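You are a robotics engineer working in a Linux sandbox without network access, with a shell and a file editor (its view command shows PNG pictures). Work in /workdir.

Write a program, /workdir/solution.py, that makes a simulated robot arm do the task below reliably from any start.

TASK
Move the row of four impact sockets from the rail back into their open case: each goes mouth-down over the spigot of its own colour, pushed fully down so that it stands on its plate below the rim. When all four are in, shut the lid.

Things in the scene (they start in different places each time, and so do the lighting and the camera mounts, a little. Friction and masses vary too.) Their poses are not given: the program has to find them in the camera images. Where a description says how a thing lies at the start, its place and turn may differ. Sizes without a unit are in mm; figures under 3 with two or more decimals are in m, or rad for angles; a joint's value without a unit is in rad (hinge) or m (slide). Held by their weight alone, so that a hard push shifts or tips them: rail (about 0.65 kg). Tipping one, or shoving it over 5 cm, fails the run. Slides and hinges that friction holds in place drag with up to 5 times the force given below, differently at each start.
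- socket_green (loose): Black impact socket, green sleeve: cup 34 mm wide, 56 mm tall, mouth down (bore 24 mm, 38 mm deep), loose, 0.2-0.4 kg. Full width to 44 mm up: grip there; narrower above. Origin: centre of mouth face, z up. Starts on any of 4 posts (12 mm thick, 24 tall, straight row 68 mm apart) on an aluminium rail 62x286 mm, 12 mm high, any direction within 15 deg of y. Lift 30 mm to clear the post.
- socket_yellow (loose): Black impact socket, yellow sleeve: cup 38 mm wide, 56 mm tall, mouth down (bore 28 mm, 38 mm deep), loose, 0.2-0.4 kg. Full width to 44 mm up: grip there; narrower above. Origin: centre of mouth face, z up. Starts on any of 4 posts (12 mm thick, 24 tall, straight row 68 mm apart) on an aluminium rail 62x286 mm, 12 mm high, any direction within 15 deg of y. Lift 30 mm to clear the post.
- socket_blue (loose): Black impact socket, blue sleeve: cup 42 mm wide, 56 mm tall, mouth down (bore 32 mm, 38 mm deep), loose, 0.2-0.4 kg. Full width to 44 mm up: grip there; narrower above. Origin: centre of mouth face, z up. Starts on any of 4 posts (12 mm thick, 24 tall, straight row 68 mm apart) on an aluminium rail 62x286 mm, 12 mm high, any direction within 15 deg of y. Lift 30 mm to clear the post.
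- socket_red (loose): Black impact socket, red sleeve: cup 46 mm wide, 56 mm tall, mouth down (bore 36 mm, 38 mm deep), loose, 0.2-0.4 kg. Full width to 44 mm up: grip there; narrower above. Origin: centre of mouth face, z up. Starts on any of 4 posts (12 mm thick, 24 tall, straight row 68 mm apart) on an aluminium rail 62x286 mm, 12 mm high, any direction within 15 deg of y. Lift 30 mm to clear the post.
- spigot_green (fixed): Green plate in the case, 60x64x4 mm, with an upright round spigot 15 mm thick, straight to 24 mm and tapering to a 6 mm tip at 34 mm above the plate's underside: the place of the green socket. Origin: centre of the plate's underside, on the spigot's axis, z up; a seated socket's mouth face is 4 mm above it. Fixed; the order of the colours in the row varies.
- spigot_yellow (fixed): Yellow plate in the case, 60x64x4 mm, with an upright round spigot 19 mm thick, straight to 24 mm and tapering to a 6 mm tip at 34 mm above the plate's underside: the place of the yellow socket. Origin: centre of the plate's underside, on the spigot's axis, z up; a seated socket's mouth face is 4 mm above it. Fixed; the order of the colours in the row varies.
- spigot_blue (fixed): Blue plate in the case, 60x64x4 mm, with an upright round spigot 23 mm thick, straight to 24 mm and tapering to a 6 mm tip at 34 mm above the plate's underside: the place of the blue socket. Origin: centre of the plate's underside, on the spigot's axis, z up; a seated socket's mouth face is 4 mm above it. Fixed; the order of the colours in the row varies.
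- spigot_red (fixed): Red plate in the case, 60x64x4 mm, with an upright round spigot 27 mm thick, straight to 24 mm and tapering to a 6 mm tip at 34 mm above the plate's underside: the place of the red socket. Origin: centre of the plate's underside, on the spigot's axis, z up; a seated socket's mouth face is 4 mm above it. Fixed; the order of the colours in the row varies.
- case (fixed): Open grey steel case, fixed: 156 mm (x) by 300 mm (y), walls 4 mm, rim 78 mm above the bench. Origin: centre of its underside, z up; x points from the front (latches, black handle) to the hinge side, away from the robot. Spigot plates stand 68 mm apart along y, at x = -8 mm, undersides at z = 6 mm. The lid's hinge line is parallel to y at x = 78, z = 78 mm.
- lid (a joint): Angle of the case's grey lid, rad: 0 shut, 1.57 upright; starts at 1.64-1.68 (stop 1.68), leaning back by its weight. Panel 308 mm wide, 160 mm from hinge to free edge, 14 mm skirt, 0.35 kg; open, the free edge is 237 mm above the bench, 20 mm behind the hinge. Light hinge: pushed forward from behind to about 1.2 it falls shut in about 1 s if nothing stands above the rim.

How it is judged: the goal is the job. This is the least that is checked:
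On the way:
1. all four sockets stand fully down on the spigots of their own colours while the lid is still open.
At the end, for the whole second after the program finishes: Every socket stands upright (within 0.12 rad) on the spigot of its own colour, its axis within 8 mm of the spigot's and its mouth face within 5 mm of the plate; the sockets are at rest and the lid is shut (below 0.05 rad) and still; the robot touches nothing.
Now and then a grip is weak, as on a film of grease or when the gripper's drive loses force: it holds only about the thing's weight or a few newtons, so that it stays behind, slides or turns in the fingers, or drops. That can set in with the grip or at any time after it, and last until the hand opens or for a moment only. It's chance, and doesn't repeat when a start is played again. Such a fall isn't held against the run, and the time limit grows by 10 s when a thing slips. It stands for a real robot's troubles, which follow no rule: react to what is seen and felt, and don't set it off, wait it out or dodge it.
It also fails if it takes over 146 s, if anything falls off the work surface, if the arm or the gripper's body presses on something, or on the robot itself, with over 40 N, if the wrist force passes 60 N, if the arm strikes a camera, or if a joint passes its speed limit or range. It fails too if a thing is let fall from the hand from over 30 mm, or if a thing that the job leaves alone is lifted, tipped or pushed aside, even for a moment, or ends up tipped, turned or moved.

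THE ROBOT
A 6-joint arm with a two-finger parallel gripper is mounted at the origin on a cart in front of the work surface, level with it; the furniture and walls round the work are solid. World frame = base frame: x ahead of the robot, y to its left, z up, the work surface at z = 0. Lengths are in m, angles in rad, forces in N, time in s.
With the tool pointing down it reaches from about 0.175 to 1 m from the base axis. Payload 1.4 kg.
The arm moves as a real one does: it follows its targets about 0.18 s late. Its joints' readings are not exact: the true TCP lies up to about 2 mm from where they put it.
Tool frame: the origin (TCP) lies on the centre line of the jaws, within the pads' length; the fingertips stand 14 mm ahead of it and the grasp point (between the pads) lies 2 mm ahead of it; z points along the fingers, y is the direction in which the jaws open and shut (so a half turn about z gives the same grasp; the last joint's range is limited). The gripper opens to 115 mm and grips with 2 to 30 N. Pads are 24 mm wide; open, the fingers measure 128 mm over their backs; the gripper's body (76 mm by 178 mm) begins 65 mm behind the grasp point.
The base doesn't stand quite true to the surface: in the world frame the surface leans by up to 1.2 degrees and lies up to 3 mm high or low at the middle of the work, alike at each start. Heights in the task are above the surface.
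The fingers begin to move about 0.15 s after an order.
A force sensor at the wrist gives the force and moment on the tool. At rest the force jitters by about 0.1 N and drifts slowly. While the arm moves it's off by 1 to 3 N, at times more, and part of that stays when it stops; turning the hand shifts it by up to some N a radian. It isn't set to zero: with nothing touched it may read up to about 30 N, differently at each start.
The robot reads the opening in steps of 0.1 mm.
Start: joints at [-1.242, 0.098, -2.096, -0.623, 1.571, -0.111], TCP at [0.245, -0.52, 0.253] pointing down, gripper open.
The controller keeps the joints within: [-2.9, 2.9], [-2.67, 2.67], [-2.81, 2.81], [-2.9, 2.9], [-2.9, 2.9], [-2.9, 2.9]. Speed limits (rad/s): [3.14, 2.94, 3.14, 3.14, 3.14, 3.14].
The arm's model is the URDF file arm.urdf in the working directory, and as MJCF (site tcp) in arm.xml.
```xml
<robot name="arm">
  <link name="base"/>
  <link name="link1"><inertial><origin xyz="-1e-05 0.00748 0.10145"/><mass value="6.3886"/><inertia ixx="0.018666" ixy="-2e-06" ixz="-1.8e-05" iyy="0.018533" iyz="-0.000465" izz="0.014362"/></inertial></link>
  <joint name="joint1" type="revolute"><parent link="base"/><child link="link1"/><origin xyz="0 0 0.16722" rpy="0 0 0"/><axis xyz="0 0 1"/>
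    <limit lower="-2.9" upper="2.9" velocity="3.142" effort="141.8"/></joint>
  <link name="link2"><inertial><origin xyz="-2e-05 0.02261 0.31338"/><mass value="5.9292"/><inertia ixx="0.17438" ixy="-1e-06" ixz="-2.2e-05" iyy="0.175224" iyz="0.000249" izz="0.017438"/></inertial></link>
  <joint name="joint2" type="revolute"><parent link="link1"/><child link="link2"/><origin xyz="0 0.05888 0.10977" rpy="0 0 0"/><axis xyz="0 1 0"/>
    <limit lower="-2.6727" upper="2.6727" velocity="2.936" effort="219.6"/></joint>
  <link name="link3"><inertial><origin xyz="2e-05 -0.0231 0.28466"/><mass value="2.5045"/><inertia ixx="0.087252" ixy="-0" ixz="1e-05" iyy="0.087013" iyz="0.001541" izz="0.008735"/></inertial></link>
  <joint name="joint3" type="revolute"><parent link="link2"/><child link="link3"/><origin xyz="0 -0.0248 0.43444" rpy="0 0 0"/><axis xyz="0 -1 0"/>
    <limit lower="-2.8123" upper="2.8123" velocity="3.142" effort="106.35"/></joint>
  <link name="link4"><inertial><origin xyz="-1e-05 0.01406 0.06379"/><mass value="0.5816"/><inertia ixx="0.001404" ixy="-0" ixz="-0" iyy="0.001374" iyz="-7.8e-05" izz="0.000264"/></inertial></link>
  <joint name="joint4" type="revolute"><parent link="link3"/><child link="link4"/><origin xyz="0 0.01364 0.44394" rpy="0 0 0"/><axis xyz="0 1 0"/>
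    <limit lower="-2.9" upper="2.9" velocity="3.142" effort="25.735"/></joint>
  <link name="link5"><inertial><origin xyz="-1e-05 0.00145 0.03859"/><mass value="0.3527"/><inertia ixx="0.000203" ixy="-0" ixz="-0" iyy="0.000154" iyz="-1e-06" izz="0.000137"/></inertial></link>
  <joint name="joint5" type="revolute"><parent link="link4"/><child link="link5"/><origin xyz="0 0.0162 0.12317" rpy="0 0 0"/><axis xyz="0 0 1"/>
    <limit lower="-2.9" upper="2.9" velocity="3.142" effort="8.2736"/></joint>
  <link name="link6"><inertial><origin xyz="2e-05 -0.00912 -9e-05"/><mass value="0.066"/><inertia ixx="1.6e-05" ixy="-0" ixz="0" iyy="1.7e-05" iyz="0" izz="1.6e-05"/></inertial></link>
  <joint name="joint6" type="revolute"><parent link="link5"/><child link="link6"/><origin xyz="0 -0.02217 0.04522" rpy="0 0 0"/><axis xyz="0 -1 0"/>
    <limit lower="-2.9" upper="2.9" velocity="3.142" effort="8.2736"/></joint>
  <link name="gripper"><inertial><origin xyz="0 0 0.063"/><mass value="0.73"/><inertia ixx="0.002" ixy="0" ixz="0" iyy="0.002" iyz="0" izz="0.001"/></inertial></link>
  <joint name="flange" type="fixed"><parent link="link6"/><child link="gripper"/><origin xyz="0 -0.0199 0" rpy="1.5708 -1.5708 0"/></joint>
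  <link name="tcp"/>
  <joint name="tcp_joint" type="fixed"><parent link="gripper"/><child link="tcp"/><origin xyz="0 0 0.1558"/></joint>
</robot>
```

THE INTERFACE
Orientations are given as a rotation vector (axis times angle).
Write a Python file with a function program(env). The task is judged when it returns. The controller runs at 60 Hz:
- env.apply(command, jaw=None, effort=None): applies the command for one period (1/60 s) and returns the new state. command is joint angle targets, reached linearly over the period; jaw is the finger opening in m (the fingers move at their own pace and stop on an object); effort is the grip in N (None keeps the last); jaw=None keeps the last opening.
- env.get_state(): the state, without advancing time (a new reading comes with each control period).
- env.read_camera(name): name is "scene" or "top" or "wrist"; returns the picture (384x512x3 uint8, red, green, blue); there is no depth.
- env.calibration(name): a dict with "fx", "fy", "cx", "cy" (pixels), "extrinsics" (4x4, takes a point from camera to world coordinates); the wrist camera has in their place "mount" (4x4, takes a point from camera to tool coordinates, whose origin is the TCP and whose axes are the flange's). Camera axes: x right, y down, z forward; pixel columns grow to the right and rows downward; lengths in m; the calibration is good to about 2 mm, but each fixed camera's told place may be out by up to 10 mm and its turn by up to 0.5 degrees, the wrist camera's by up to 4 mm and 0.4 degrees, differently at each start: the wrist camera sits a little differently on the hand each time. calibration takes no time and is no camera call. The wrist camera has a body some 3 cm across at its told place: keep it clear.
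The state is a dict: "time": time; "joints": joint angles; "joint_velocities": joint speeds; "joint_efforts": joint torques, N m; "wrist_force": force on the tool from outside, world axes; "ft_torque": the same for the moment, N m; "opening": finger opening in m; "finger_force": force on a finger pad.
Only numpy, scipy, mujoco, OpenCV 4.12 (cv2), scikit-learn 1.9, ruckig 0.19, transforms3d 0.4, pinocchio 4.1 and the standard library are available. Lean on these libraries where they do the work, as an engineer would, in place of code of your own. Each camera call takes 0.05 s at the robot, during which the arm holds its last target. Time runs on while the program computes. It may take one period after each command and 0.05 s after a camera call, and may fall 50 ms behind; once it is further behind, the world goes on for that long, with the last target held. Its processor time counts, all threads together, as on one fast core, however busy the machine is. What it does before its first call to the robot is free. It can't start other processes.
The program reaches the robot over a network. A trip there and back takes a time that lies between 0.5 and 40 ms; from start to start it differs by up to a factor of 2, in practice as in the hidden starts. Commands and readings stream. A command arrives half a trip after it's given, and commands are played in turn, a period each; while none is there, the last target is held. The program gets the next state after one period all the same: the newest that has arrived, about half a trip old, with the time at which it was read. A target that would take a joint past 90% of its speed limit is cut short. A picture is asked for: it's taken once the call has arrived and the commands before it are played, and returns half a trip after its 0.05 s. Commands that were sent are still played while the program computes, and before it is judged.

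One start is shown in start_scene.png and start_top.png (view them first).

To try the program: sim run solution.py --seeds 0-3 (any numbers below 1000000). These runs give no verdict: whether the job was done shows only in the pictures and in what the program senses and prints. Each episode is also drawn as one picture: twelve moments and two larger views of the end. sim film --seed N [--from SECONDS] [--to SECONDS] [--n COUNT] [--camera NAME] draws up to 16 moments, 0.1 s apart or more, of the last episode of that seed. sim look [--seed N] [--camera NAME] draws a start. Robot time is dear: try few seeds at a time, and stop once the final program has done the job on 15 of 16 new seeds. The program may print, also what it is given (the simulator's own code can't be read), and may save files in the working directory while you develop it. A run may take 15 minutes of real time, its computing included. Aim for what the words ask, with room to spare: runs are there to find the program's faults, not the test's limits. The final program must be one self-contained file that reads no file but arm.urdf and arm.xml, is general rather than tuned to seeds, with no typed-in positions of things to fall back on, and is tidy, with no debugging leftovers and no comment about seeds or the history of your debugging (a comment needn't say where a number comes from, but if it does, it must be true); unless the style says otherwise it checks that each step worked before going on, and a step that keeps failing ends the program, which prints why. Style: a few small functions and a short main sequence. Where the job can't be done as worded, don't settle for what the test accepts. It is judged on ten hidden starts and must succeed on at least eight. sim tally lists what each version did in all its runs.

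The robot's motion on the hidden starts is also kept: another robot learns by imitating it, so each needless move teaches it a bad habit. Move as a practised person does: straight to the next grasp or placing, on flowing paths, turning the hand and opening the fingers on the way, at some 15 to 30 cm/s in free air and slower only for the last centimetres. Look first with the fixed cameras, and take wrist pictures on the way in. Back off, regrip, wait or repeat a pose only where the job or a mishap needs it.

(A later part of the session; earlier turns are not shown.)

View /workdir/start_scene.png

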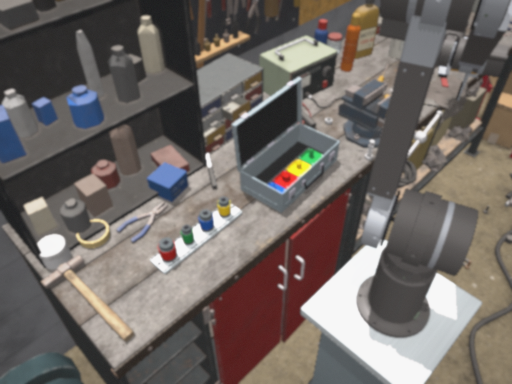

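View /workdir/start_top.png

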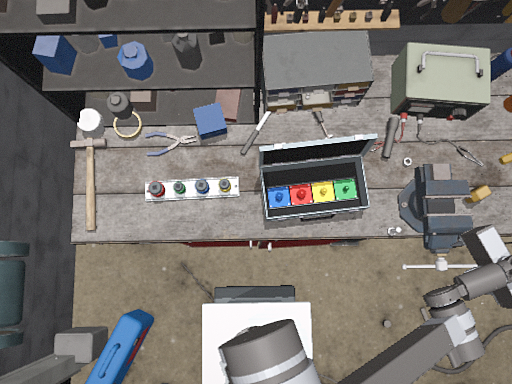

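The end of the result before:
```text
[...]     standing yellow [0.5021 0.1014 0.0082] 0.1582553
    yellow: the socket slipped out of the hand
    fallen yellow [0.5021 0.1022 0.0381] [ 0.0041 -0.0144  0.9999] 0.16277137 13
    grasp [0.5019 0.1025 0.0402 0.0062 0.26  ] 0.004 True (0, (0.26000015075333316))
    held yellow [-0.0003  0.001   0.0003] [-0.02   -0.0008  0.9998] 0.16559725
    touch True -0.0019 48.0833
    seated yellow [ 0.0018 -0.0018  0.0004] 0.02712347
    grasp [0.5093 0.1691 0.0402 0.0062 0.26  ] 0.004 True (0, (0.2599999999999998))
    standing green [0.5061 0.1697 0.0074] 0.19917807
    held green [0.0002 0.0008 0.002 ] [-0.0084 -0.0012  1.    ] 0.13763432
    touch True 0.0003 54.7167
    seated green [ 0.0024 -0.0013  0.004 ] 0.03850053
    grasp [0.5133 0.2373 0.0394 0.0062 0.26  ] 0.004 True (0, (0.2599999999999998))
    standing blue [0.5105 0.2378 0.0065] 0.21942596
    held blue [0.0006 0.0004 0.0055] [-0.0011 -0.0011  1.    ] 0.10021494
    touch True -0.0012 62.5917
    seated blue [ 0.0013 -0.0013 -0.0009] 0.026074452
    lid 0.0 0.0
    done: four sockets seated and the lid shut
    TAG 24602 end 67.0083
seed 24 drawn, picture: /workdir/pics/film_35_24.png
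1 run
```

```bash
cd /workdir && cp solution.py dev_solution.py && wc -l solution.py && sed -n 1,480p solution.py
```

```bash
cd /workdir && sed -n 481,1100p solution.py
```

```text
1077 solution.py
"""Move four impact sockets from their rail onto the spigots in their case, then shut the lid.

The fixed cameras give a first model of the scene, and wrist pictures taken on the way refine it.
A socket that slips is looked for, stood up on the bench if need be, and fetched again.

A hand pose is (x, y, z, yaw, lean): the jaws open along the hand's level y axis, and lean tips
the hand back about that axis. Poses of things are 4x4 matrices.
"""
import itertools

import cv2
import mujoco
import numpy as np
import ruckig
from scipy.spatial.transform import Rotation

cv2.setNumThreads(1)

RADIUS = {"green": 0.017, "yellow": 0.019, "blue": 0.021, "red": 0.023}
LENGTH, SLEEVE_MIDDLE = 0.056, 0.027
PITCH, ROW_X, PLATE_Z, RAIL_Z = 0.068, -0.008, 0.010, 0.012
ROW = PITCH * np.array([-1.5, -0.5, 0.5, 1.5])    # places of the spigots, and of the rail's posts
RIM_Z, HINGE_X, LID_LENGTH = 0.078, 0.078, 0.160
PAD = 0.003          # thickness of a finger's pad

# Lowest hue, highest hue and least saturation, on OpenCV's scales.
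HUES = {"green": (42, 84, 42), "yellow": (20, 35, 90), "blue": (87, 124, 60), "red": (-8, 5, 62)}
INK = dict(zip(HUES, (255 * np.eye(4)).tolist()))
NO_INK, ALL_INKS = [0] * 4, [255] * 4

LEAN = 0.26          # keeps the wrist camera off the open lid, and points it straight down
MAX_LEAN = 0.87
GRIP_Z = 0.032       # TCP above a gripped socket's mouth
GRIP_FORCE = 16.0
JAW_PLAY = 0.016     # opening beyond a socket's width
TRAVEL_Z = 0.145     # TCP height at which a held socket clears the rim, even if it has slid
FAST, CAREFUL, CREEP = 0.26, 0.04, 0.025
TOUCH = 6.0          # rise of the wrist force that counts as contact
ROOM = 0.004         # gap that a planned move should keep
PERIOD = 1 / 60
MAX_GRASPS = 7       # per socket; one that lies mouth-up in the case needs four


class Failure(Exception):
    """The job cannot be finished."""


class Mishap(Exception):
    """A socket is not where it should be, and has to be looked for near the hand."""


# ---------------------------------------------------------------- geometry

def frame(position=(0, 0, 0), turn=(0, 0, 0)):
    pose = np.eye(4)
    pose[:3, :3] = cv2.Rodrigues(np.array(turn, float))[0]
    pose[:3, 3] = position
    return pose


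def transform(pose, points):
    return np.asarray(points) @ pose[:3, :3].T + pose[:3, 3]


def local(pose, points):
    return (np.asarray(points) - pose[:3, 3]) @ pose[:3, :3]


def heading(pose):
    return np.arctan2(-pose[0, 1], pose[1, 1])


def distance(a, b):
    """Distance seen from above."""
    return np.hypot(a[0] - b[0], a[1] - b[1])


def middle(socket):
    return transform(socket, (0, 0, SLEEVE_MIDDLE))


def hand_frame(hand):
    return frame(hand[:3], (0, 0, hand[3])) @ frame(turn=(0, -hand[4], 0)) @ np.diag([1, -1, -1, 1])


def at_height(hand, z):
    return np.r_[hand[:2], z, hand[3:]]


def box(x, y, z):
    return np.array(list(itertools.product(x, y, z)), float)


def cylinder(radius, *heights):
    angle = np.linspace(0, 2 * np.pi, 20, endpoint=False)
    return np.vstack([np.c_[radius * np.cos(angle), radius * np.sin(angle), np.full(20, z)] for z in heights])


def fingers(opening):
    """Corners of the two tapered fingers, in the tool frame."""
    return [np.vstack([box((-0.012, 0.012), (side * opening / 2, side * (opening / 2 + thickness)), (z,))
                       for z, thickness in ((0.014, 0.0065), (-0.063, 0.012))]) for side in (-1, 1)]


PLATE = box((-0.030, 0.030), (-0.032, 0.032), (0,))
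SPIGOT = {c: np.vstack([cylinder(r - 0.0095, 0, 0.020), cylinder(0.003, 0.030)]) for c, r in RADIUS.items()}
SOCKET = {c: [(cylinder(r - 0.0018, 0, 0.011), NO_INK), (cylinder(r - 0.0004, 0.011, 0.043), INK[c]),
              (cylinder(r - 0.0018, 0.043, 0.044), NO_INK), (cylinder(r - 0.006, 0.044, LENGTH), NO_INK)]
          for c, r in RADIUS.items()}    # sections as the cameras show them, from the mouth up
WALLS = [box((s * 0.074, s * 0.078), (-0.150, 0.150), (0.006, RIM_Z)) for s in (-1, 1)] + \
        [box((-0.078, 0.078), (s * 0.146, s * 0.150), (0.006, RIM_Z)) for s in (-1, 1)]
OPEN_LID = [box((0.075, 0.100), (-0.154, 0.154), (RIM_Z, 0.240))] + \
           [box((0.064, 0.100), (s * 0.148, s * 0.154), (RIM_Z, 0.240)) for s in (-1, 1)]
RAIL = box((-0.031, 0.031), (-0.143, 0.143), (0, RAIL_Z))
HAND_BODY = np.vstack([box(np.linspace(-0.038, 0.038, 4), np.linspace(-0.089, 0.089, 13), (-0.063, -0.1, -0.14)),
                       box((0.060, 0.092), (0.011, 0.043), (-0.151, -0.119))])    # with the camera


class World:
    """What is known of the scene."""

    def __init__(self, case, order):
        self.case = case
        self.order = order      # colours of the spigots along the case's y axis
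        self.rail = None
        self.sockets = {}       # colour -> pose of each socket whose place is known
        self.first_views = {}   # fixed camera -> its picture of the start
        self.case_seen = False  # whether the case's pose comes from the wrist camera and is trusted

    def seat(self, colour):
        return self.case @ frame((ROW_X, ROW[self.order.index(colour)], PLATE_Z))

    def in_case(self, point):
        return np.all(np.abs(local(self.case, point)[:2]) < (0.078, 0.150))

    def floor(self, point):
        """The height of the case's floor, the rail or the bench under a point."""
        if self.in_case(point):
            return self.case[2, 3] + 0.008
        return self.rail[2, 3] + RAIL_Z * np.all(np.abs(local(self.rail, point)[:2]) < RAIL.max(0)[:2])

    def shift_rail(self, offset):
        """Move the rail with its sockets, and the case too while it has no measurement of its own."""
        on_rail = [pose for pose in self.sockets.values() if not self.in_case(pose[:3, 3])]
        for pose in [self.rail, *on_rail] + ([] if self.case_seen else [self.case]):
            pose[:3, 3] += offset


# ---------------------------------------------------------------- pictures

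def colour_masks(image):
    hue, saturation, value = cv2.split(cv2.cvtColor(image, cv2.COLOR_RGB2HSV))
    chroma = cv2.multiply(saturation, value, scale=1 / 255)
    masks, patch = [], np.ones((5, 5), np.uint8)
    for low, high, palest in HUES.values():
        own = chroma & cv2.LUT(hue, np.uint8(255) * ((np.arange(256) - low) % 180 <= high - low))
        vivid = (own > 11) & ((saturation > palest) | (own > 50) | (value > 250))
        # Cutting at half the local chroma puts blurred edges in their true place.
        sharp = np.uint8(255) * (vivid & (own > cv2.dilate(own, patch) // 2))
        masks.append(cv2.morphologyEx(sharp, cv2.MORPH_CLOSE, patch) * vivid)
    return cv2.merge(masks)


def glare(image, masks):
    """Where colour has only bled round an overexposed thing: it fades into grey without an edge."""
    smooth = cv2.morphologyEx(cv2.blur(image, (3, 3)), cv2.MORPH_GRADIENT, np.ones((3, 3), np.uint8))
    smooth = cv2.inRange(smooth, (0, 0, 0), (10, 10, 10))
    regions = cv2.connectedComponents(smooth, connectivity=4)[1]
    coloured = cv2.inRange(masks, (0, 0, 0, 0), (0, 0, 0, 0)) == 0
    share = np.bincount(regions.ravel(), coloured.ravel()) / np.bincount(regions.ravel())
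    return cv2.dilate(smooth * (coloured & (share < 0.8)[regions]), np.ones((5, 5), np.uint8)) > 0


class Picture:
    """A camera image with its colour masks and the camera's pose. Wrist pictures know the hand's too."""

    def __init__(self, image, calibration, tool=None, opening=None):
        self.image, self.masks, self.tool, self.opening = image, colour_masks(image), tool, opening
        pose = calibration["extrinsics"] if tool is None else tool @ calibration["mount"]
        self.axes, self.eye = pose[:3, :3], pose[:3, 3]
        self.focal = np.array([calibration["fx"], calibration["fy"]])
        self.centre = np.array([calibration["cx"], calibration["cy"]])

    def mask(self, colour):
        return self.masks[..., list(HUES).index(colour)].copy()

    def project(self, points):
        points = (points - self.eye) @ self.axes
        return points[:, :2] / np.maximum(points[:, 2:], 0.01) * self.focal + self.centre

    def on_plane(self, pixel, z):
        ray = self.axes @ np.r_[(pixel - self.centre) / self.focal, 1]
        return self.eye + ray * (z - self.eye[2]) / ray[2]

    def outline(self, pose, points):
        return cv2.convexHull(self.project(transform(pose, points)).astype(np.float32))[:, 0]

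    def sample(self, pixels):
        """Red, green and blue at fractional pixels."""
        return cv2.remap(self.image, np.float32(pixels)[None], None, cv2.INTER_LINEAR)[0].astype(float)

    def blobs(self, mask, z, smallest, largest):
        """Places, at height z, of the patches of a mask whose area (m^2) lies in a range."""
        bridge = 5 if self.tool is None else 15
        mask = cv2.morphologyEx(mask, cv2.MORPH_CLOSE, np.ones((bridge, bridge), np.uint8))
        found = []
        for left, top, width, height, pixels in cv2.connectedComponentsWithStats(mask)[2][1:]:
            if pixels >= 4:
                point = self.on_plane(np.array([left + (width - 1) / 2, top + (height - 1) / 2]), z)
                if smallest < pixels * (np.linalg.norm(point - self.eye) / self.focal[0]) ** 2 < largest:
                    found.append(point)
        return found


# A shape is a convex outline in a picture, with the ink that it leaves in the colour masks.

def socket_shapes(picture, colour, pose):
    """A socket's sections, the farthest first."""
    eye = local(pose, picture.eye)[2]
    sections = sorted(SOCKET[colour], key=lambda section: -abs(section[0][[0, -1], 2].mean() - eye))
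    return [(picture.outline(pose, points), ink) for points, ink in sections]


def plate_shapes(picture, world, colours):
    seats = {c: world.seat(c) for c in colours}
    return [(picture.outline(seats[c], PLATE), INK[c]) for c in colours] + \
           [(picture.outline(seats[c], SPIGOT[c]), INK[c]) for c in colours]


def wall_shapes(picture, world):
    return [(picture.outline(world.case, wall), NO_INK) for wall in WALLS]


def hand_shapes(picture):
    """The fingers and their roots, oversize because the wrist camera's place is only roughly known."""
    slack = box((-0.004, 0.004), (-0.004, 0.004), (0,))
    parts = [(finger[:, None] + slack).reshape(-1, 3) for finger in fingers(picture.opening)]
    parts.append(box((-0.016, 0.016), (-0.089, 0.089), (-0.058, -0.1)))
    return [(picture.outline(picture.tool, part), NO_INK) for part in parts]


def cover(size, shapes, grow=0):
    """A mask of the shapes, grown by some pixels."""
    mask = np.zeros(size[:2], np.uint8)
    for outline, _ in shapes:
        cv2.fillConvexPoly(mask, np.int32(np.round(outline)), 255)
    return cv2.dilate(mask, np.ones((2 * grow + 1, 2 * grow + 1), np.uint8))


def paint(shapes, corner, size, scale):
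    """The soft colour masks that shapes, later ones in front, give in a scaled window of the picture."""
    canvas = np.zeros((3 * size[0], 3 * size[1], 4), np.uint8)
    for outline, ink in shapes:
        pixels = (outline - corner + 0.5) * 3 * scale - 0.5
        cv2.fillConvexPoly(canvas, np.int32(np.round(16 * pixels)), ink, shift=4)
    return soften(cv2.resize(canvas, size[::-1], interpolation=cv2.INTER_AREA))


def soften(masks):
    return cv2.GaussianBlur(masks, (0, 0), 1.3).ravel() / np.float32(255)


def fit(picture, shapes_at, pose, spread, scales, inks, hidden, behind=()):
    """Adjust a pose, coarse to fine, until its shapes match the picture's masks.

    shapes_at(pose) gives the thing's shapes and those in front of it. spread is the uncertainty along
    and about the pose's own axes (0: fixed). Returns the pose and a mismatch between 0 and 1.
    """
    spread, free = np.array(spread), np.flatnonzero(spread)
    pixel = np.linalg.norm(pose[:3, 3] - picture.eye) / picture.focal[0]
    points = np.vstack([outline for outline, _ in shapes_at(pose)[0]])
    margin = 1.5 * spread[:3].max() / pixel + 4
    corner, end = np.clip([points.min(0) - margin, points.max(0) + margin], 0, (512, 384)).astype(int)
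    if min(end - corner) < 20:
        return pose, 1.0
    area = np.s_[corner[1]:end[1], corner[0]:end[0]]
    window = picture.masks[area] & np.uint8(inks) & ~cover(picture.masks.shape, hidden)[area][..., None]
    lever = np.repeat([1, np.ptp(points, axis=0).max() * pixel / 2], 3)
    shift, prior = np.zeros(6), 0.5 / spread[free] ** 2

    def drawn(x):
        own, front = shapes_at(pose @ frame(x[:3], x[3:]))
        return paint([*behind, *own, *front, *hidden], corner, size, scale)

    for scale in scales:
        seen = cv2.resize(window, None, fx=scale, fy=scale, interpolation=cv2.INTER_AREA)
        size, seen, steps = seen.shape[:2], soften(seen), np.diag(pixel / scale / lever)[free]
        for _ in range(3):
            slope = np.array([(drawn(shift + s) - drawn(shift - s)) / (2 * s.max()) for s in steps])
            shift[free] += np.linalg.solve(slope @ slope.T + np.diag(prior),
                                           slope @ (seen - drawn(shift)) - prior * shift[free])
    best = pose @ frame(shift[:3], shift[3:])
    own, front = shapes_at(best)
    model, without = drawn(shift), paint([*behind, *front, *hidden], corner, size, scale)
    near = cv2.resize(cover(picture.masks.shape, own, 8)[area], size[::-1]).repeat(4) > 0
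    effect = np.abs(model - without) + np.abs(seen - without)
    return best, (np.abs(model - seen)[near].sum() + 10) / (effect[near].sum() + 10)


# ---------------------------------------------------------------- measuring

def sideways_error(picture):
    """How far along the jaws' axis the wrist camera misplaces things, told by the black pad below it."""
    def shade(y):
        line = box((0.010,), (picture.opening / 2 + PAD + y,), np.linspace(-0.03, 0, 20))
        return np.log(picture.sample(picture.project(transform(picture.tool, line))).sum(1) + 30).mean()

    return max(np.arange(-0.007, 0.007, 0.00025), key=lambda y: shade(y + 0.001) - 2 * shade(y - 0.001))


def find_row(picture, z, smallest, largest, allowed=lambda point: True):
    """Four patches, one of each colour, in a straight row at the pitch: colour -> position."""
    spots = {c: list(filter(allowed, picture.blobs(picture.mask(c), z, smallest, largest))) for c in HUES}
    best, best_error = None, 0.02
    for first, second, third, last in itertools.permutations(HUES):
        for a, b in itertools.product(spots[first], spots[last]):
            row, error = {first: a, last: b}, abs(distance(a, b) - 3 * PITCH)
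            if error < best_error and spots[second] and spots[third]:
                for colour, ideal in zip((second, third), np.linspace(a, b, 4)[1:3]):
                    row[colour] = min(spots[colour], key=lambda point: distance(point, ideal))
                    error = max(error, distance(row[colour], ideal))
                if error < best_error:
                    best, best_error = row, error
    return best


def row_frame(row):
    """The pose on the bench of a row's centre, y along the row, and the row's colours in that order."""
    order = sorted(row, key=lambda colour: row[colour][1])
    along = row[order[-1]] - row[order[0]]
    return frame(np.mean(list(row.values()), 0) * (1, 1, 0), (0, 0, np.arctan2(-along[0], along[1]))), order


def survey(top, scene):
    """A first model of the scene from the fixed cameras."""
    plates = find_row(top, PLATE_Z, 0.0018, 0.009)
    if plates is None:
        raise Failure("the four plates of the case were not found")
    row, order = row_frame(plates)
    world = World(row @ frame((-ROW_X, 0, 0)), order)
    world.first_views = {"top": top, "scene": scene}
    for picture, z in ((top, RAIL_Z + 0.030), (scene, RAIL_Z + 0.012)):
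        sleeves = find_row(picture, z, 0.00003, 0.0025, lambda point: not world.in_case(point))
        if sleeves:
            world.rail, order = row_frame(sleeves)
            world.sockets = {c: frame(transform(world.rail, (0, y, RAIL_Z))) for c, y in zip(order, ROW)}
            return world
    raise Failure("the four sockets were not found")


def measure_case(picture, world, colour, grip):
    """Refine the case's pose from a wrist picture taken with a socket in the hand."""
    def shapes_at(case):
        trial = World(case, world.order)
        return plate_shapes(picture, trial, world.order), wall_shapes(picture, trial)

    picture.masks[glare(picture.image, picture.masks)] = 0
    hidden = hand_shapes(picture)
    for other, pose in {**world.sockets, colour: picture.tool @ grip}.items():
        hidden += [(outline, NO_INK) for outline, _ in socket_shapes(picture, other, pose)]
    case, mismatch = fit(picture, shapes_at, world.case, (0.015, 0.015, 0.008, 0, 0, 0.05), (0.12, 0.4),
                         ALL_INKS, hidden)
    print('case', case[:3, 3], heading(case), mismatch)  #DEV
    if mismatch < 0.22:
        world.case, world.case_seen = case, True


def fit_socket(picture, world, colour, pose, spread, held=False, scales=(0.25, 0.7)):
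    """Fit one socket, with the plate of its colour and the case's walls in their places."""
    behind, walls, front = plate_shapes(picture, world, [colour]), wall_shapes(picture, world), []
    sunk = world.in_case(middle(pose)) and middle(pose)[2] < 0.06
    (front if sunk else behind).extend(walls)
    return fit(picture, lambda trial: (socket_shapes(picture, colour, trial), front), pose, spread, scales,
               INK[colour], [] if held else hand_shapes(picture), behind)


def measure_standing(picture, world, colour):
    """Refine the place of a socket that should stand on the rail. False if it is hidden or not there."""
    guess, size = world.sockets[colour], picture.masks.shape
    itself = cover(size, socket_shapes(picture, colour, guess))
    if (itself & cover(size, hand_shapes(picture))).sum() > 0.3 * itself.sum():
        print('hidden')  #DEV
        return False
    near = cover(size, [(picture.outline(guess, cylinder(RADIUS[colour] + 0.03, 0.011, 0.043)), NO_INK)])
    left, top, width, height = cv2.boundingRect(picture.mask(colour) & near)
    x, y, _ = picture.on_plane(np.array([left + width / 2, top + height / 2]), guess[2, 3] + 0.032)
    for start in (frame((x, y, guess[2, 3])), guess):
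        pose, mismatch = fit_socket(picture, world, colour, start, (0.008, 0.008, 0.002, 0, 0, 0))
        print('standing', colour, pose[:3, 3], mismatch)  #DEV
        if mismatch < 0.45:
            world.shift_rail(pose[:3, 3] - guess[:3, 3])
            return True
    return False


def measure_held(picture, world, colour, grip):
    """The pose in the tool frame of the socket in the hand; the expected grip if the picture is unclear."""
    for slid in (0, 0.016):
        pose, mismatch = fit_socket(picture, world, colour, picture.tool @ grip @ frame((0, 0, -slid)),
                                    (0.008, 0.004, 0.008, 0, 0.15, 0), held=True)
        print('held', colour, (np.linalg.inv(picture.tool @ grip) @ pose)[:3, 3], pose[:3, 2], mismatch)  #DEV
        if mismatch < 0.22:
            return np.linalg.inv(picture.tool) @ pose
    return grip


def on_seat(world, colour, pose):
    x, y, z = local(world.seat(colour), pose[:3, 3])
    return np.hypot(x, y) < 0.008 and z < 0.012 and pose[2, 2] > 0.97


def looks_seated(picture, world, colour):
    pose, mismatch = fit_socket(picture, world, colour, world.seat(colour), (0.006, 0.006, 0.004, 0, 0, 0))
    print('seated', colour, local(world.seat(colour), pose[:3, 3]), mismatch)  #DEV
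    return mismatch < 0.3 and on_seat(world, colour, pose)


def turned_over(pose):
    return pose @ frame((0, 0, 2 * SLEEVE_MIDDLE), (np.pi, 0, 0))


def sight_line(picture, pose):
    """The direction of the camera, in a socket's own axes."""
    sight = local(pose, picture.eye) - (0, 0, SLEEVE_MIDDLE)
    return sight / np.linalg.norm(sight)


def shows_drive_hole(picture, pose):
    hole, face = (picture.sample(picture.project(transform(pose, cylinder(radius, LENGTH)))).sum(1) + 1
                  for radius in (0.004, 0.010))
    print('hole', np.median(hole / face))  #DEV
    return np.median(hole / face) < 0.87


def flank_contrast(picture, colour, pose):
    """How well the flanks of a socket's wide mouth and narrow head follow edges in the picture."""
    side = np.cross(sight_line(picture, pose), (0, 0, 1))
    side /= np.linalg.norm(side)
    ends = [(RADIUS[colour] - 0.0018, np.linspace(0.001, 0.007, 6)), (RADIUS[colour] - 0.006, np.linspace(0.049, 0.055, 6))]
    inner, outer = (picture.sample(picture.project(transform(pose, [
        sign * (radius + step) * side + (0, 0, z) for radius, heights in ends for z in heights for sign in (-1, 1)])))
        for step in (-0.002, 0.0015))
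    return np.sqrt(np.abs(inner - outer).sum(1)).mean()


def true_attitude(picture, colour, poses):
    """Choose among poses that suit the sleeve, which looks alike from both ends, by the socket's dark parts."""
    facing = sight_line(picture, poses[0])[2]
    if abs(facing) > 0.8:
        head_on = poses[0] if facing > 0 else turned_over(poses[0])
        return head_on if shows_drive_hole(picture, head_on) else turned_over(head_on)
    print('flanks', sorted({(round(flank_contrast(picture, colour, p), 1), *p[:3, 2].round(0).tolist()) for p in poses + [turned_over(pose) for pose in poses]})[::-1])  #DEV
    return max(poses + [turned_over(pose) for pose in poses], key=lambda pose: flank_contrast(picture, colour, pose))


def fit_fallen(picture, world, colour, spot):
    """The pose of a socket that may lie any way round near a spot, or None."""
    spread, trials = (0.012, 0.012, 0.012, 0.4, 0.4, 0), []
    pixel = picture.project(spot[None])[0]
    attitudes = np.radians([(0, 0), *itertools.product((0, 45, 90, 135), (90, 45, -45))])
    for height, (bearing, tilt) in itertools.product((0.025, 0.07) if world.in_case(spot) else (0.025,), attitudes):
        start = frame(picture.on_plane(pixel, world.floor(spot) + height), (0, 0, bearing)) @ \
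            frame(turn=(0, tilt, 0)) @ frame((0, 0, -SLEEVE_MIDDLE))
        trials.append(fit_socket(picture, world, colour, start, spread, scales=(0.2, 0.5)))
        if trials[0][0][2, 2] > 0.99 and trials[0][1] < 0.12:
            break
    trials.sort(key=lambda trial: trial[1])
    pose = true_attitude(picture, colour, [pose for pose, mismatch in trials if mismatch < trials[0][1] + 0.03])
    pose, mismatch = fit_socket(picture, world, colour, pose, spread)
    print('fallen', colour, middle(pose), pose[:3, 2], mismatch, len(trials))  #DEV
    return settle(picture, world, colour, pose) if mismatch < 0.3 else None


def lowest_point(colour, pose):
    return min(transform(pose, points)[:, 2].min() for points, _ in SOCKET[colour])


def settle(picture, world, colour, pose):
    """Put a socket seen close to the floor squarely on it; None if its height is impossible."""
    centre, axis = middle(pose), pose[:3, 2]
```

```text
    height = lowest_point(colour, pose) - world.floor(centre)
    if not -0.018 < height < 0.018:
        return pose if 0 < height < 0.09 else None
    square = axis * ((1, 1, 0) if abs(axis[2]) < 0.2 else (0, 0, 1) if abs(axis[2]) > 0.95 else 1)
    pose = frame(centre, np.cross(axis, square / np.linalg.norm(square))) @ frame(-centre) @ pose
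    height = lowest_point(colour, pose) - world.floor(centre)
    return frame((picture.eye - centre) * height / (centre[2] - picture.eye[2])) @ pose


def search(picture, world, colour, near):
    """The pose of a lost socket in a wrist picture, or None."""
    seat = world.seat(colour)[:3, 3]
    if distance(seat, near) < 0.08 and looks_seated(picture, world, colour):
        return world.seat(colour)
    known = cover(picture.masks.shape, plate_shapes(picture, world, [colour]) + hand_shapes(picture), 4)
    spots = picture.blobs(picture.mask(colour) & ~known, 0.025, 0.0001, 0.005)
    spots = sorted(spots, key=lambda spot: distance(spot, near))[:2] + [seat] * int(distance(seat, near) < 0.12)
    for spot in spots:
        pose = fit_fallen(picture, world, colour, spot)
        if pose is not None:
            return pose
    return None


def new_spots(arm, world, colour):
    """Places where the fixed cameras see the colour now but did not at the start."""
    spots = []
    for camera, first in world.first_views.items():
        picture = arm.look(camera)
        old = cv2.dilate(first.mask(colour), np.ones((5, 5), np.uint8))
        spots += picture.blobs(picture.mask(colour) & ~old, 0.025, 0.0002, 0.003)
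    return spots


def lid_angle(picture, world):
    """The angle at which the lid's side edges best follow edges in a wrist picture."""
    def contrast(angle):
        lid = world.case @ frame((HINGE_X, 0, RIM_Z), (0, angle, 0))
        along = np.linspace(-LID_LENGTH, -0.03, 30)

        def flank(y):
            pixels = [picture.project(transform(lid, box(along, (y + d,), (0.008,)))) for d in (-0.002, 0.002)]
            inside = np.all((pixels[0] > 6) & (pixels[0] < (505, 310)), axis=1)
            return np.mean(np.minimum(np.abs(picture.sample(pixels[0]) - picture.sample(pixels[1])).sum(1), 90) * inside)

        return sum(max(flank(side * 0.154 + slack) for slack in (-0.002, 0, 0.002)) for side in (-1, 1))

    return max(np.arange(0, 1.3, 0.05), key=contrast)


# ---------------------------------------------------------------- planning

def arm_room(hand):
    """How far the arm is from its limits with the hand in a pose, and points along its last link."""
    axis = hand_frame(hand)[:3, 2]
    wrist = hand[:3] - 0.198 * axis
    bearing = np.arctan2(wrist[1], wrist[0]) - np.arcsin(0.064 / np.hypot(*wrist[:2]))
    outward = np.array([np.cos(bearing), np.sin(bearing), 0])
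    link = -axis[2] * outward + (0, 0, axis @ outward)
    joint4 = wrist - 0.168 * link / np.linalg.norm(link)
    elbow = np.hypot(joint4 @ outward, joint4[2] - 0.277) - 0.150
    return min(elbow, joint4[2] - 0.07, 2.4 - abs(hand[3] - bearing)), np.linspace(wrist, joint4, 4)


def clearance(world, hand, opening, ignore=None):
    """The least gap between the hand and the things round it, with extra margins for its larger parts."""
    def to_box(points, corners):
        return np.maximum(corners.min(0) - points, points - corners.max(0)).max(1)

    def to_cylinder(points, radius, height):
        return np.maximum(np.hypot(points[:, 0], points[:, 1]) - radius, np.abs(points[:, 2] - height / 2) - height / 2)

    room, link = arm_room(hand)
    if room < 0:
        return room - 0.01
    tips = np.vstack([np.linspace(f[:4], f[4:], 7).reshape(-1, 3) for f in fingers(opening)])
    tips = np.vstack([tips, tips[::2] * (0, 1, 1), tips[1::2] * (0, 1, 1)])
    points = np.vstack([transform(hand_frame(hand), np.vstack([tips, HAND_BODY])), link])
    margin = np.repeat([0, 0.004, 0.04], [len(tips), len(HAND_BODY), len(link)])
    in_case, on_rail = local(world.case, points), local(world.rail, points)
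    gaps = [to_box(in_case, solid) for solid in WALLS + OPEN_LID]
    if points[:, 2].min() < 0.11:
        gaps += [points[:, 2] - world.floor(hand[:3]) + 0.004, to_box(on_rail, RAIL)]
        for colour, y in zip(world.order, ROW):
            gaps.append(to_cylinder(in_case - (ROW_X, y, 0), RADIUS[colour] - 0.0095, 0.038))
            gaps.append(to_cylinder(on_rail - (0, y, 0), 0.006, 0.036))
        gaps += [to_cylinder(local(pose, points), RADIUS[c], LENGTH) for c, pose in world.sockets.items() if c != ignore]
    return (np.min(gaps, 0) - margin).min()


def descent_clearance(world, hand, opening, ignore=None, enough=0.0):
    """The clearance on the way straight down to a pose; the check ends once it is below enough."""
    gap = np.inf
    for z in np.linspace(hand[2], TRAVEL_Z, 4):
        gap = min(gap, clearance(world, at_height(hand, z), opening, ignore))
        if gap < enough:
            break
    return gap


def held_by_ends(grip):
    return abs(grip[1, 2]) > 0.7


def grip_width(colour, grip):
    return LENGTH if held_by_ends(grip) else 2 * RADIUS[colour]


def upright_lean(grip):
    """The hand's lean at which the socket in it stands mouth-down."""
    return np.arctan2(grip[0, 2], -grip[2, 2])


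def fits_in_case(grip):
    return not held_by_ends(grip) and abs(upright_lean(grip) - LEAN) < 0.09


def resting_lean(grip):
    """The quarter turns that a held socket still lacks when set down as well as may be, and the lean for it."""
    if held_by_ends(grip):
        return 1, 0.0
    for quarters in (0, 1, -1, 2):
        lean = (upright_lean(grip) + quarters * np.pi / 2 + np.pi) % (2 * np.pi) - np.pi
        if abs(lean) < MAX_LEAN:
            return abs(quarters), lean


def grasp_options(world, colour, direct):
    """Grasps of a socket as (cost, hand, grip): those that allow it to go straight into the case, or the others."""
    socket = world.sockets[colour]
    axis, yaws = socket[:3, 2], heading(world.case) + np.radians(np.arange(-170, 171, 10))
    leans = [LEAN] if direct and axis[2] == 1 else LEAN + 0.13 * np.arange(-8, 5)
    for yaw, lean in itertools.product(yaws, leans):
        across = abs(axis @ (-np.sin(yaw), np.cos(yaw), 0))
        if 0.15 < across < 0.93:
            continue
        tool = hand_frame((0, 0, 0, yaw, lean))
        if fits_in_case(tool.T @ socket) != direct:
            continue
        by_ends = across > 0.5
        regrasps = 0 if direct else 1 + resting_lean(tool.T @ socket)[0]
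        for backoff in [0.017 - RADIUS[colour]] if by_ends else (0, 0.005, 0.010):
            point = transform(socket, (0, 0, LENGTH / 2 if by_ends else GRIP_Z)) - backoff * tool[:3, 2]
            cost = 0.003 * (regrasps + by_ends) + 0.001 * abs(yaw - heading(world.case)) + 0.1 * abs(backoff)
            cost += 0.0005 * abs(lean - LEAN) + 0.005 * across * (not by_ends)
            yield cost, np.r_[point, yaw, lean], tool.T @ frame(-point) @ socket


def plan_grasp(world, colour):
    """The hand pose that best weighs room against regrasps and turns, and the socket's pose in the hand."""
    best, best_score = None, -np.inf
    for direct in (True, False):
        for cost, hand, grip in sorted(grasp_options(world, colour, direct), key=lambda option: option[0]):
            if ROOM - cost <= best_score:
                break
            gap = descent_clearance(world, hand, grip_width(colour, grip) + JAW_PLAY, colour, -0.004)
            score = min(gap, ROOM) + 5 * min(gap, 0) - cost
            if gap > -0.004 and score > best_score:
                best, best_score = (hand, grip), score
        if best_score > 0.001:
            break
    if best is None:
        raise Failure(f"the hand has no room to grasp the {colour} socket")
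    print('grasp', best[0], round(best_score, 4), fits_in_case(best[1]), resting_lean(best[1]))  #DEV
    hand, grip = best
    squeezed = grip[:3, 2] * ((0, 1, 0) if held_by_ends(grip) else (1, 0, 1))     # the pads square it up
    squeezed /= np.linalg.norm(squeezed)
    side = np.array([1, 0, 0] if held_by_ends(grip) else [0, -1, 0])
    grip = frame(transform(grip, (0, 0, GRIP_Z)) - GRIP_Z * squeezed)
    grip[:3, :3] = np.c_[np.cross(side, squeezed), side, squeezed]
    return hand, grip


def plan_set_down(world, colour, grip, start):
    """A hand pose that sets the held socket on clear bench beside the rail, with room for the next grasp."""
    def cost(hand):
        """The way there, and a liking for places well back from the bench's front."""
        return distance(hand, start) + 0.05 * abs(hand[3] - start[3]) + 2 * abs(local(world.case, hand[:3])[0] - 0.03)

    quarters, lean = resting_lean(grip)
    held = hand_frame((0, 0, 0, 0, lean)) @ grip
    height = world.rail[2, 3] - lowest_point(colour, held)
    rail_y = local(world.case, world.rail[:3, 3])[1]
    spots = box(np.linspace(-0.04, 0.07, 7), rail_y + np.linspace(-0.18, 0.09, 10) * np.sign(rail_y), (0,))
    spots = transform(world.case, spots[np.abs(spots[:, 1]) > 0.21])
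    spots = spots[np.any(np.abs(local(world.rail, spots)[:, :2]) > RAIL.max(0)[:2] + 0.042, axis=1)]
    options = [np.r_[x, y, height, yaw, lean]
               for (x, y, _), yaw in itertools.product(spots, np.radians(np.arange(-135, 136, 22.5)))]
    if quarters == 1:       # it could not be stood up where it was
        options = [hand for hand in options if distance(hand, start) > 0.05]
    opening, second_best = grip_width(colour, grip) + JAW_PLAY, None
    for hand in sorted(options, key=cost):
        if descent_clearance(world, at_height(hand, max(height, 0.025)), opening) < ROOM:
            continue
        second_best = hand if second_best is None else second_best
        following = np.r_[hand[:2], GRIP_Z, heading(world.case), LEAN]
        if quarters == 1:       # a lying socket is stood up by a hand that leans over its head
            head = (hand_frame(hand) @ grip)[:3, 2]
            bearing = np.arctan2(head[1], head[0])
            following[2] = world.rail[2, 3] + 0.023
            following[3:] = (bearing, -0.78) if abs(bearing) < np.pi / 2 else (bearing - np.pi * np.sign(bearing), 0.78)
        if descent_clearance(world, following, opening) > ROOM:
            print('set down', hand, quarters)  #DEV
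            return hand
    if second_best is None:
        raise Failure(f"there is no clear place to stand the {colour} socket up")
    return second_best


def seated_hand(world, colour, grip):
    """The hand pose that stands the held socket on its seat."""
    hand = np.r_[0, 0, 0, heading(world.case), upright_lean(grip)]
    hand[:3] = world.seat(colour)[:3, 3] - (hand_frame(hand) @ grip)[:3, 3]
    return hand


def plan_via(world, start, goal):
    """A pose to pass on the way if the straight way runs too near the lid or the arm's base, else None."""
    def gap(*poses):
        legs = [np.linspace(a, b, 3 + int(distance(a, b) / 0.04 + abs(a[3] - b[3]) / 0.3))[1:] for a, b in zip(poses, poses[1:])]
        return min(clearance(world, hand, 0.06) for hand in np.vstack(legs))

    enough = min(0.010, clearance(world, start, 0.06), clearance(world, goal, 0.06)) - 0.002
    best, best_gap = None, gap(start, goal)
    for turn, swerve, share in itertools.product((None, 0, 1), (0.02, -0.03, 0.04, -0.06, 0.07, 0.11), (0.3, 0.7)):
        if best_gap >= enough:
            break
        via = start + np.repeat([share, share if turn is None else turn], (3, 2)) * (goal - start)
        via[:3] -= swerve * world.case[:3, 0]
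        via_gap = gap(start, via, goal)
        if via_gap > best_gap:
            best, best_gap = via, via_gap
    if best is not None or best_gap < enough: print('via', best, best_gap, enough)  #DEV
    return best


def viewpoint(world, spot, z):
    """A hand pose from which the wrist camera looks down on a spot, or None if there is none."""
    for back, lean in ((0.02, LEAN), (0.05, LEAN), (0.0, 0.0), (0.08, LEAN), (-0.03, 0.0), (0.11, LEAN)):
        hand = np.r_[spot[:2] - back * world.case[:2, 0], z, heading(world.case), lean]
        beyond_lid = local(world.case, hand[:3])[0] > 0.1
        if not beyond_lid and clearance(world, hand, 0.09) > ROOM:
            return hand
    return None


# ---------------------------------------------------------------- the arm

class Arm:
    """Streams jerk-limited hand motion. A new goal may be set at any time, which rounds the corner."""

    def __init__(self, env):
        self.model = mujoco.MjModel.from_xml_path("arm.xml")
        self.data = mujoco.MjData(self.model)
        self.generator = ruckig.Ruckig(5, PERIOD)
        self.plan, self.next = ruckig.InputParameter(5), ruckig.OutputParameter(5)
        self.plan.max_velocity = [FAST, FAST, FAST, 1.2, 1.0]
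        self.plan.max_acceleration = [0.8, 0.8, 0.9, 3.0, 3.0]
        self.plan.max_jerk = [6.0, 6.0, 9.0, 20.0, 20.0]
        self.env, self.state = env, env.get_state()
        self.joints = np.array(self.state["joints"])
        tool = self.tool()
        self.plan.current_position = [*tool[:3, 3], heading(tool @ np.diag([1, -1, -1, 1])), 0]
        self.jaw = self.camera_error = None
        self.aim(self.hand)

    @property
    def hand(self):
        """The commanded hand pose."""
        return np.array(self.plan.current_position)

    def tool(self, joints=None):
        """The tool's pose at the given joint angles, or at the measured ones."""
        self.data.qpos[:] = self.state["joints"] if joints is None else joints
        mujoco.mj_kinematics(self.model, self.data)
        pose = frame(self.data.site_xpos[0])
        pose[:3, :3] = self.data.site_xmat[0].reshape(3, 3)
        return pose

    def aim(self, goal, sink=None):
        """Set the goal. Height is gained at once but lost evenly on the way, or at the speed sink."""
        timed, free = ruckig.Synchronization.Time, ruckig.Synchronization.No
        position, velocity = ruckig.ControlInterface.Position, ruckig.ControlInterface.Velocity
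        even = sink is None and goal[2] < self.hand[2] - 0.001
        self.plan.per_dof_synchronization = [timed, timed, timed if even else free, timed, timed]
        self.plan.per_dof_control_interface = [position, position, velocity if sink else position, position, position]
        self.plan.target_position = list(goal)
        self.plan.target_velocity = [0, 0, -(sink or 0), 0, 0]
        self.arrived = False

    def step(self):
        self.arrived = self.generator.update(self.plan, self.next) == ruckig.Result.Finished
        self.next.pass_to_input(self.plan)
        wanted, jacobian = hand_frame(self.hand), np.zeros((6, 6))
        for _ in range(2):
            tool = self.tool(self.joints)
            mujoco.mj_comPos(self.model, self.data)
            mujoco.mj_jacSite(self.model, self.data, jacobian[:3], jacobian[3:], 0)
            turn = Rotation.from_matrix(wanted[:3, :3] @ tool[:3, :3].T).as_rotvec()
            self.joints = self.joints + np.linalg.solve(jacobian, np.r_[wanted[:3, 3] - tool[:3, 3], turn])
        self.state = self.env.apply(self.joints, self.jaw, GRIP_FORCE)

    def move(self, goal, until=lambda: False):
        """Head for a goal; return on arrival, or earlier and still moving once until() holds."""
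        self.aim(goal)
        while not (self.arrived or until()):
            self.step()

    def glide_in(self, goal):
        """Finish the way to above a goal, sinking gently, until the hand is near and slow enough for a sharp picture."""
        self.aim(goal, 0.08)
        self.wait(0.55, lambda: distance(self.tool()[:3, 3], goal) < 0.013)

    def line_up(self, goal):
        """Stay at this height for as long as the hand is too far to the side of a goal to go down to it."""
        self.move(at_height(goal, self.hand[2]), lambda: self.near(goal, 0.008))

    def rise(self, z, far_enough):
        self.move(at_height(self.hand, z), lambda: self.hand[2] > far_enough)

    def near(self, goal, reach):
        return distance(self.hand, goal) < reach and np.abs(self.hand - goal)[3:].max() < 5 * reach

    def wait(self, seconds, until=lambda: False):
        for _ in range(round(seconds / PERIOD)):
            if until():
                break
            self.step()

    def halt(self):
        """Give up the goal and hold the height that the hand has really reached."""
        self.plan.current_position = at_height(self.hand, self.tool()[2, 3]).tolist()
        self.plan.current_velocity = self.plan.current_acceleration = [0.0] * 5
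        self.aim(self.hand)

    def lower(self, goal, speed, slow_for=0.0, until=lambda: False):
        """Go down to a goal, slowing to a speed for the last stretch; stop and return True on contact."""
        forces = []
        while not (forces and self.arrived and self.hand[2] < goal[2] + 1e-4):
            left = self.hand[2] - goal[2]
            ahead = left + 0.15 * self.plan.current_velocity[2]     # what is left by the time braking bites
            self.aim(goal, np.clip(6 * (ahead - slow_for), speed, FAST) if left > 0.1 * speed else None)
            self.step()
            forces.append(self.state["wrist_force"])
            push = np.array(forces[-2:]) - np.median(forces[-45:], axis=0)
            if push[:, 2].min() > TOUCH or np.linalg.norm(push, axis=1).min() > 2.5 * TOUCH or until():
                self.halt()
                return True
        return False

    def grip(self, width):
        self.jaw = width - 0.009
        self.wait(0.8, lambda: self.squeezes() and self.state["opening"] < width + 0.003)

    def squeezes(self):
        return self.state["finger_force"] > 0.75 * GRIP_FORCE

    def holds(self, width):
        return self.state["opening"] > width - 0.005

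    def release(self, width):
        self.jaw = width + JAW_PLAY
        self.wait(0.6, lambda: self.state["opening"] > width + 0.002)

    def look(self, camera="wrist"):
        before, image = self.env.get_state(), self.env.read_camera(camera)
        self.state = after = self.env.get_state()
        if camera != "wrist":
            return Picture(image, self.env.calibration(camera))
        # The picture is taken at the start of the call's 0.05 s.
        share = 1 - 0.05 / max(after["time"] - before["time"], 0.05)
        joints = (1 - share) * before["joints"] + share * after["joints"]
        picture = Picture(image, self.env.calibration(camera), self.tool(joints), before["opening"])
        if self.camera_error is None:
            self.camera_error = sideways_error(picture)
            print('camera', self.camera_error)  #DEV
        picture.eye -= self.camera_error * picture.tool[:3, 1]
        return picture


# ---------------------------------------------------------------- the steps

def travel(arm, world, goal, until=lambda: False):
    via = plan_via(world, at_height(arm.hand, max(arm.hand[2], goal[2])), goal)
    if via is not None:
        arm.move(via, lambda: arm.near(via, 0.04) or until())
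    arm.move(goal, until)


def carry(arm, world, width, goal, until):
    travel(arm, world, goal, lambda: until() or not arm.holds(width))
    if not arm.holds(width):
        raise Mishap("the socket slipped out of the hand")


def reach(arm, world, colour, from_rail):
    """Bring the open fingers round a socket. Returns the hand pose and the socket's pose in the hand."""
    planned, grip = plan_grasp(world, colour)
    planned_for = world.sockets[colour][:3, 3].copy()

    def grasp():
        return planned + np.r_[world.sockets[colour][:3, 3] - planned_for, 0, 0]

    arm.jaw = grip_width(colour, grip) + JAW_PLAY
    travel(arm, world, at_height(planned, TRAVEL_Z), lambda: arm.near(planned, 0.06))
    if from_rail and not world.case_seen:
        measure_standing(arm.look(), world, colour)
    arm.move(at_height(grasp(), TRAVEL_Z), lambda: arm.near(grasp(), 0.035))
    if from_rail:
        arm.glide_in(grasp())
        if not measure_standing(arm.look(), world, colour):
            raise Mishap("the socket is not standing where it was seen")
    arm.line_up(grasp())
    in_the_open = fits_in_case(grip) and not world.in_case(planned[:3])
    if arm.lower(grasp(), CAREFUL, 0.0 if in_the_open else 0.05) and arm.hand[2] > grasp()[2] + 0.008:
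        raise Mishap("the fingers met something on the way down")
    return arm.hand, grip


def pick(arm, world, colour, from_rail):
    """Grasp a socket and start to lift it. Returns its expected pose in the tool frame."""
    grasp, grip = reach(arm, world, colour, from_rail)
    width, lifted = grip_width(colour, grip), at_height(grasp, TRAVEL_Z)
    for _ in range(3):
        arm.grip(width)
        if not arm.holds(width):
            raise Mishap("the fingers closed on nothing")
        arm.move(lifted, lambda: arm.hand[2] > grasp[2] + 0.018 or not arm.squeezes())
        if arm.squeezes():
            break
        print(f"{colour}: the grip gave way at lift-off; gripping again")
        arm.halt()
        arm.release(width)
        arm.lower(grasp, CAREFUL)
    else:
        raise Mishap("the grip keeps giving way")
    del world.sockets[colour]
    arm.move(lifted, lambda: arm.hand[2] > (0.095 if from_rail else 0.13) or not arm.holds(width))
    if not arm.holds(width):
        raise Mishap("the socket stayed behind")
    return grip


def insert(arm, world, colour, grip):
    """Lower the held socket over its spigot until it stands on the plate. False if it sticks on the way."""
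    width, seated = grip_width(colour, grip), seated_hand(world, colour, grip)
    touched = arm.lower(at_height(seated, seated[2] - 0.015), CREEP, 0.019, lambda: not arm.holds(width))
    print('touch', touched, round(arm.hand[2] - seated[2], 4), arm.state['time'])  #DEV
    if not arm.holds(width):
        raise Mishap("the socket slipped out of the hand")
    short = arm.hand[2] - seated[2]
    if touched and short < 0:       # the plates lie lower than they looked
        world.case[2, 3] += short / 2
    return short < 0.012


def measure_again(arm, world, colour, grip):
    """Measure the case and the held socket at rest, with the socket drawn back from the plates."""
    arm.rise(TRAVEL_Z + 0.02, TRAVEL_Z)
    view = viewpoint(world, transform(world.seat(colour), (-0.01, 0, 0)), TRAVEL_Z + 0.02)
    carry(arm, world, grip_width(colour, grip), arm.hand if view is None else view, lambda: False)
    arm.wait(0.2)
    picture = arm.look()
    grip = measure_held(picture, world, colour, grip)
    measure_case(picture, world, colour, grip)
    if not world.case_seen:
        raise Failure("the plates in the case could not be measured")
    if fits_in_case(grip):
        arm.line_up(seated_hand(world, colour, grip))
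    return grip


def place(arm, world, colour, grip):
    """Carry the held socket to its spigot and seat it. Returns the grip if it has to be set down instead."""
    width, start = grip_width(colour, grip), arm.hand
    above = at_height(seated_hand(world, colour, grip), TRAVEL_Z)
    carry(arm, world, width, above, lambda: distance(arm.hand, start) > 0.02)
    grip = measure_held(arm.look(), world, colour, grip)
    if not fits_in_case(grip):
        return grip
    above = at_height(seated_hand(world, colour, grip), TRAVEL_Z)
    carry(arm, world, width, above, lambda: arm.near(above, 0.025))
    if not world.case_seen:
        arm.glide_in(above)
        measure_case(arm.look(), world, colour, grip)
        arm.line_up(seated_hand(world, colour, grip))
    if not (world.case_seen and insert(arm, world, colour, grip)):
        grip = measure_again(arm, world, colour, grip)
        if not (fits_in_case(grip) and insert(arm, world, colour, grip)):
            return grip
    arm.release(width)
    arm.rise(TRAVEL_Z, 0.10)
    if not looks_seated(arm.look(), world, colour):
        world.case_seen = False
        raise Mishap("the socket does not look seated")
    world.sockets[colour] = world.seat(colour)
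    return None


def set_down(arm, world, colour, grip):
    """Set the held socket on the bench, as near upright as the grip allows, to be grasped afresh."""
    width = grip_width(colour, grip)
    arm.rise(TRAVEL_Z, 0.13)
    hand = plan_set_down(world, colour, grip, arm.hand)
    carry(arm, world, width, at_height(hand, TRAVEL_Z), lambda: arm.near(hand, 0.01))
    arm.lower(at_height(hand, hand[2] - 0.012), CREEP, 0.02, lambda: not arm.holds(width))
    arm.release(width)
    return middle(hand_frame(arm.hand) @ grip)


def find(arm, world, colour, near):
    """Look for a socket, first near a given spot, until it is seen from straight above."""
    world.sockets.pop(colour, None)
    arm.jaw = 0.09 if arm.hand[2] > 0.1 else arm.jaw
    arm.rise(TRAVEL_Z, 0.11)
    arm.jaw = 0.09
    views = [(near, TRAVEL_Z)]
    for count in range(6):
        spot, z = views.pop(0)
        view = viewpoint(world, spot, z)
        if view is not None:
            travel(arm, world, view)
            arm.wait(0.3)
            pose = search(arm.look(), world, colour, spot)
            if pose is not None and distance(middle(pose), spot) < 0.04:
                world.sockets[colour] = pose
                return
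            if pose is not None:
                views.insert(0, (middle(pose), TRAVEL_Z))
        if not views:
            spots = sorted(new_spots(arm, world, colour), key=lambda other: distance(other, near))
            aside = transform(frame(near, (0, 0, heading(world.case))), (0, 0.12 * (-1) ** count, 0))
            views = [(other, TRAVEL_Z) for other in spots[:1]] + [(aside, 0.22)]
    raise Failure(f"the {colour} socket is nowhere within reach")


def stow(arm, world, colour):
    """Get one socket onto its spigot, wherever it goes in between."""
    for attempt in range(MAX_GRASPS):
        near = middle(world.sockets[colour])
        try:
            grip = pick(arm, world, colour, from_rail=attempt == 0)
            if fits_in_case(grip):
                grip = place(arm, world, colour, grip)
            if grip is not None:
                find(arm, world, colour, set_down(arm, world, colour, grip))
        except Mishap as mishap:
            print(f"{colour}: {mishap}")
            find(arm, world, colour, near if colour in world.sockets else arm.tool()[:3, 3])
        if on_seat(world, colour, world.sockets[colour]):
            return
    raise Failure(f"the {colour} socket is not seated after {MAX_GRASPS} grasps")


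def lid_falls_shut(arm, world):
    arm.wait(0.4)
    for _ in range(6):
        arm.wait(0.4)
        picture = arm.look()
        plates = cover(picture.masks.shape, plate_shapes(picture, world, world.order)) > 0
        print('lid', lid_angle(picture, world), picture.masks[plates].any(axis=1).mean())  #DEV
        if picture.masks[plates].any(axis=1).mean() < 0.1 and lid_angle(picture, world) < 0.13:
            arm.wait(0.5)
            return True
    return False


def shut_lid(arm, world):
    """Reach over the lid's free edge and draw it forward until it falls."""
    def behind(angle, gap):
        lid = world.case @ frame((HINGE_X, 0, RIM_Z), (0, angle, 0))
        return np.r_[transform(lid, (0.012 - LID_LENGTH, 0, gap)), heading(world.case), 0.4]

    start = behind(1.68, 0.033)
    over = at_height(start, start[2] + 0.055)
    for angle in (1.15, 0.95):
        arm.rise(over[2], 0.12)
        arm.jaw = 0.03
        arm.rise(over[2], 0.185)
        arm.move(over, lambda: arm.near(over, 0.012))
        arm.move(start, lambda: arm.hand[2] < start[2] + 0.012)
        arm.move(behind(angle, 0.015))
        if lid_falls_shut(arm, world):
            return
    raise Failure("the lid did not fall shut")


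def program(env):
    arm = Arm(env)
    try:
        world = survey(arm.look("top"), arm.look("scene"))
        for colour in sorted(RADIUS, key=lambda c: distance(world.sockets[c][:3, 3], world.case[:3, 3])):
            stow(arm, world, colour)
        shut_lid(arm, world)
        print("done: four sockets seated and the lid shut")
    except Failure as failure:
        print(f"stopped: {failure}")
```

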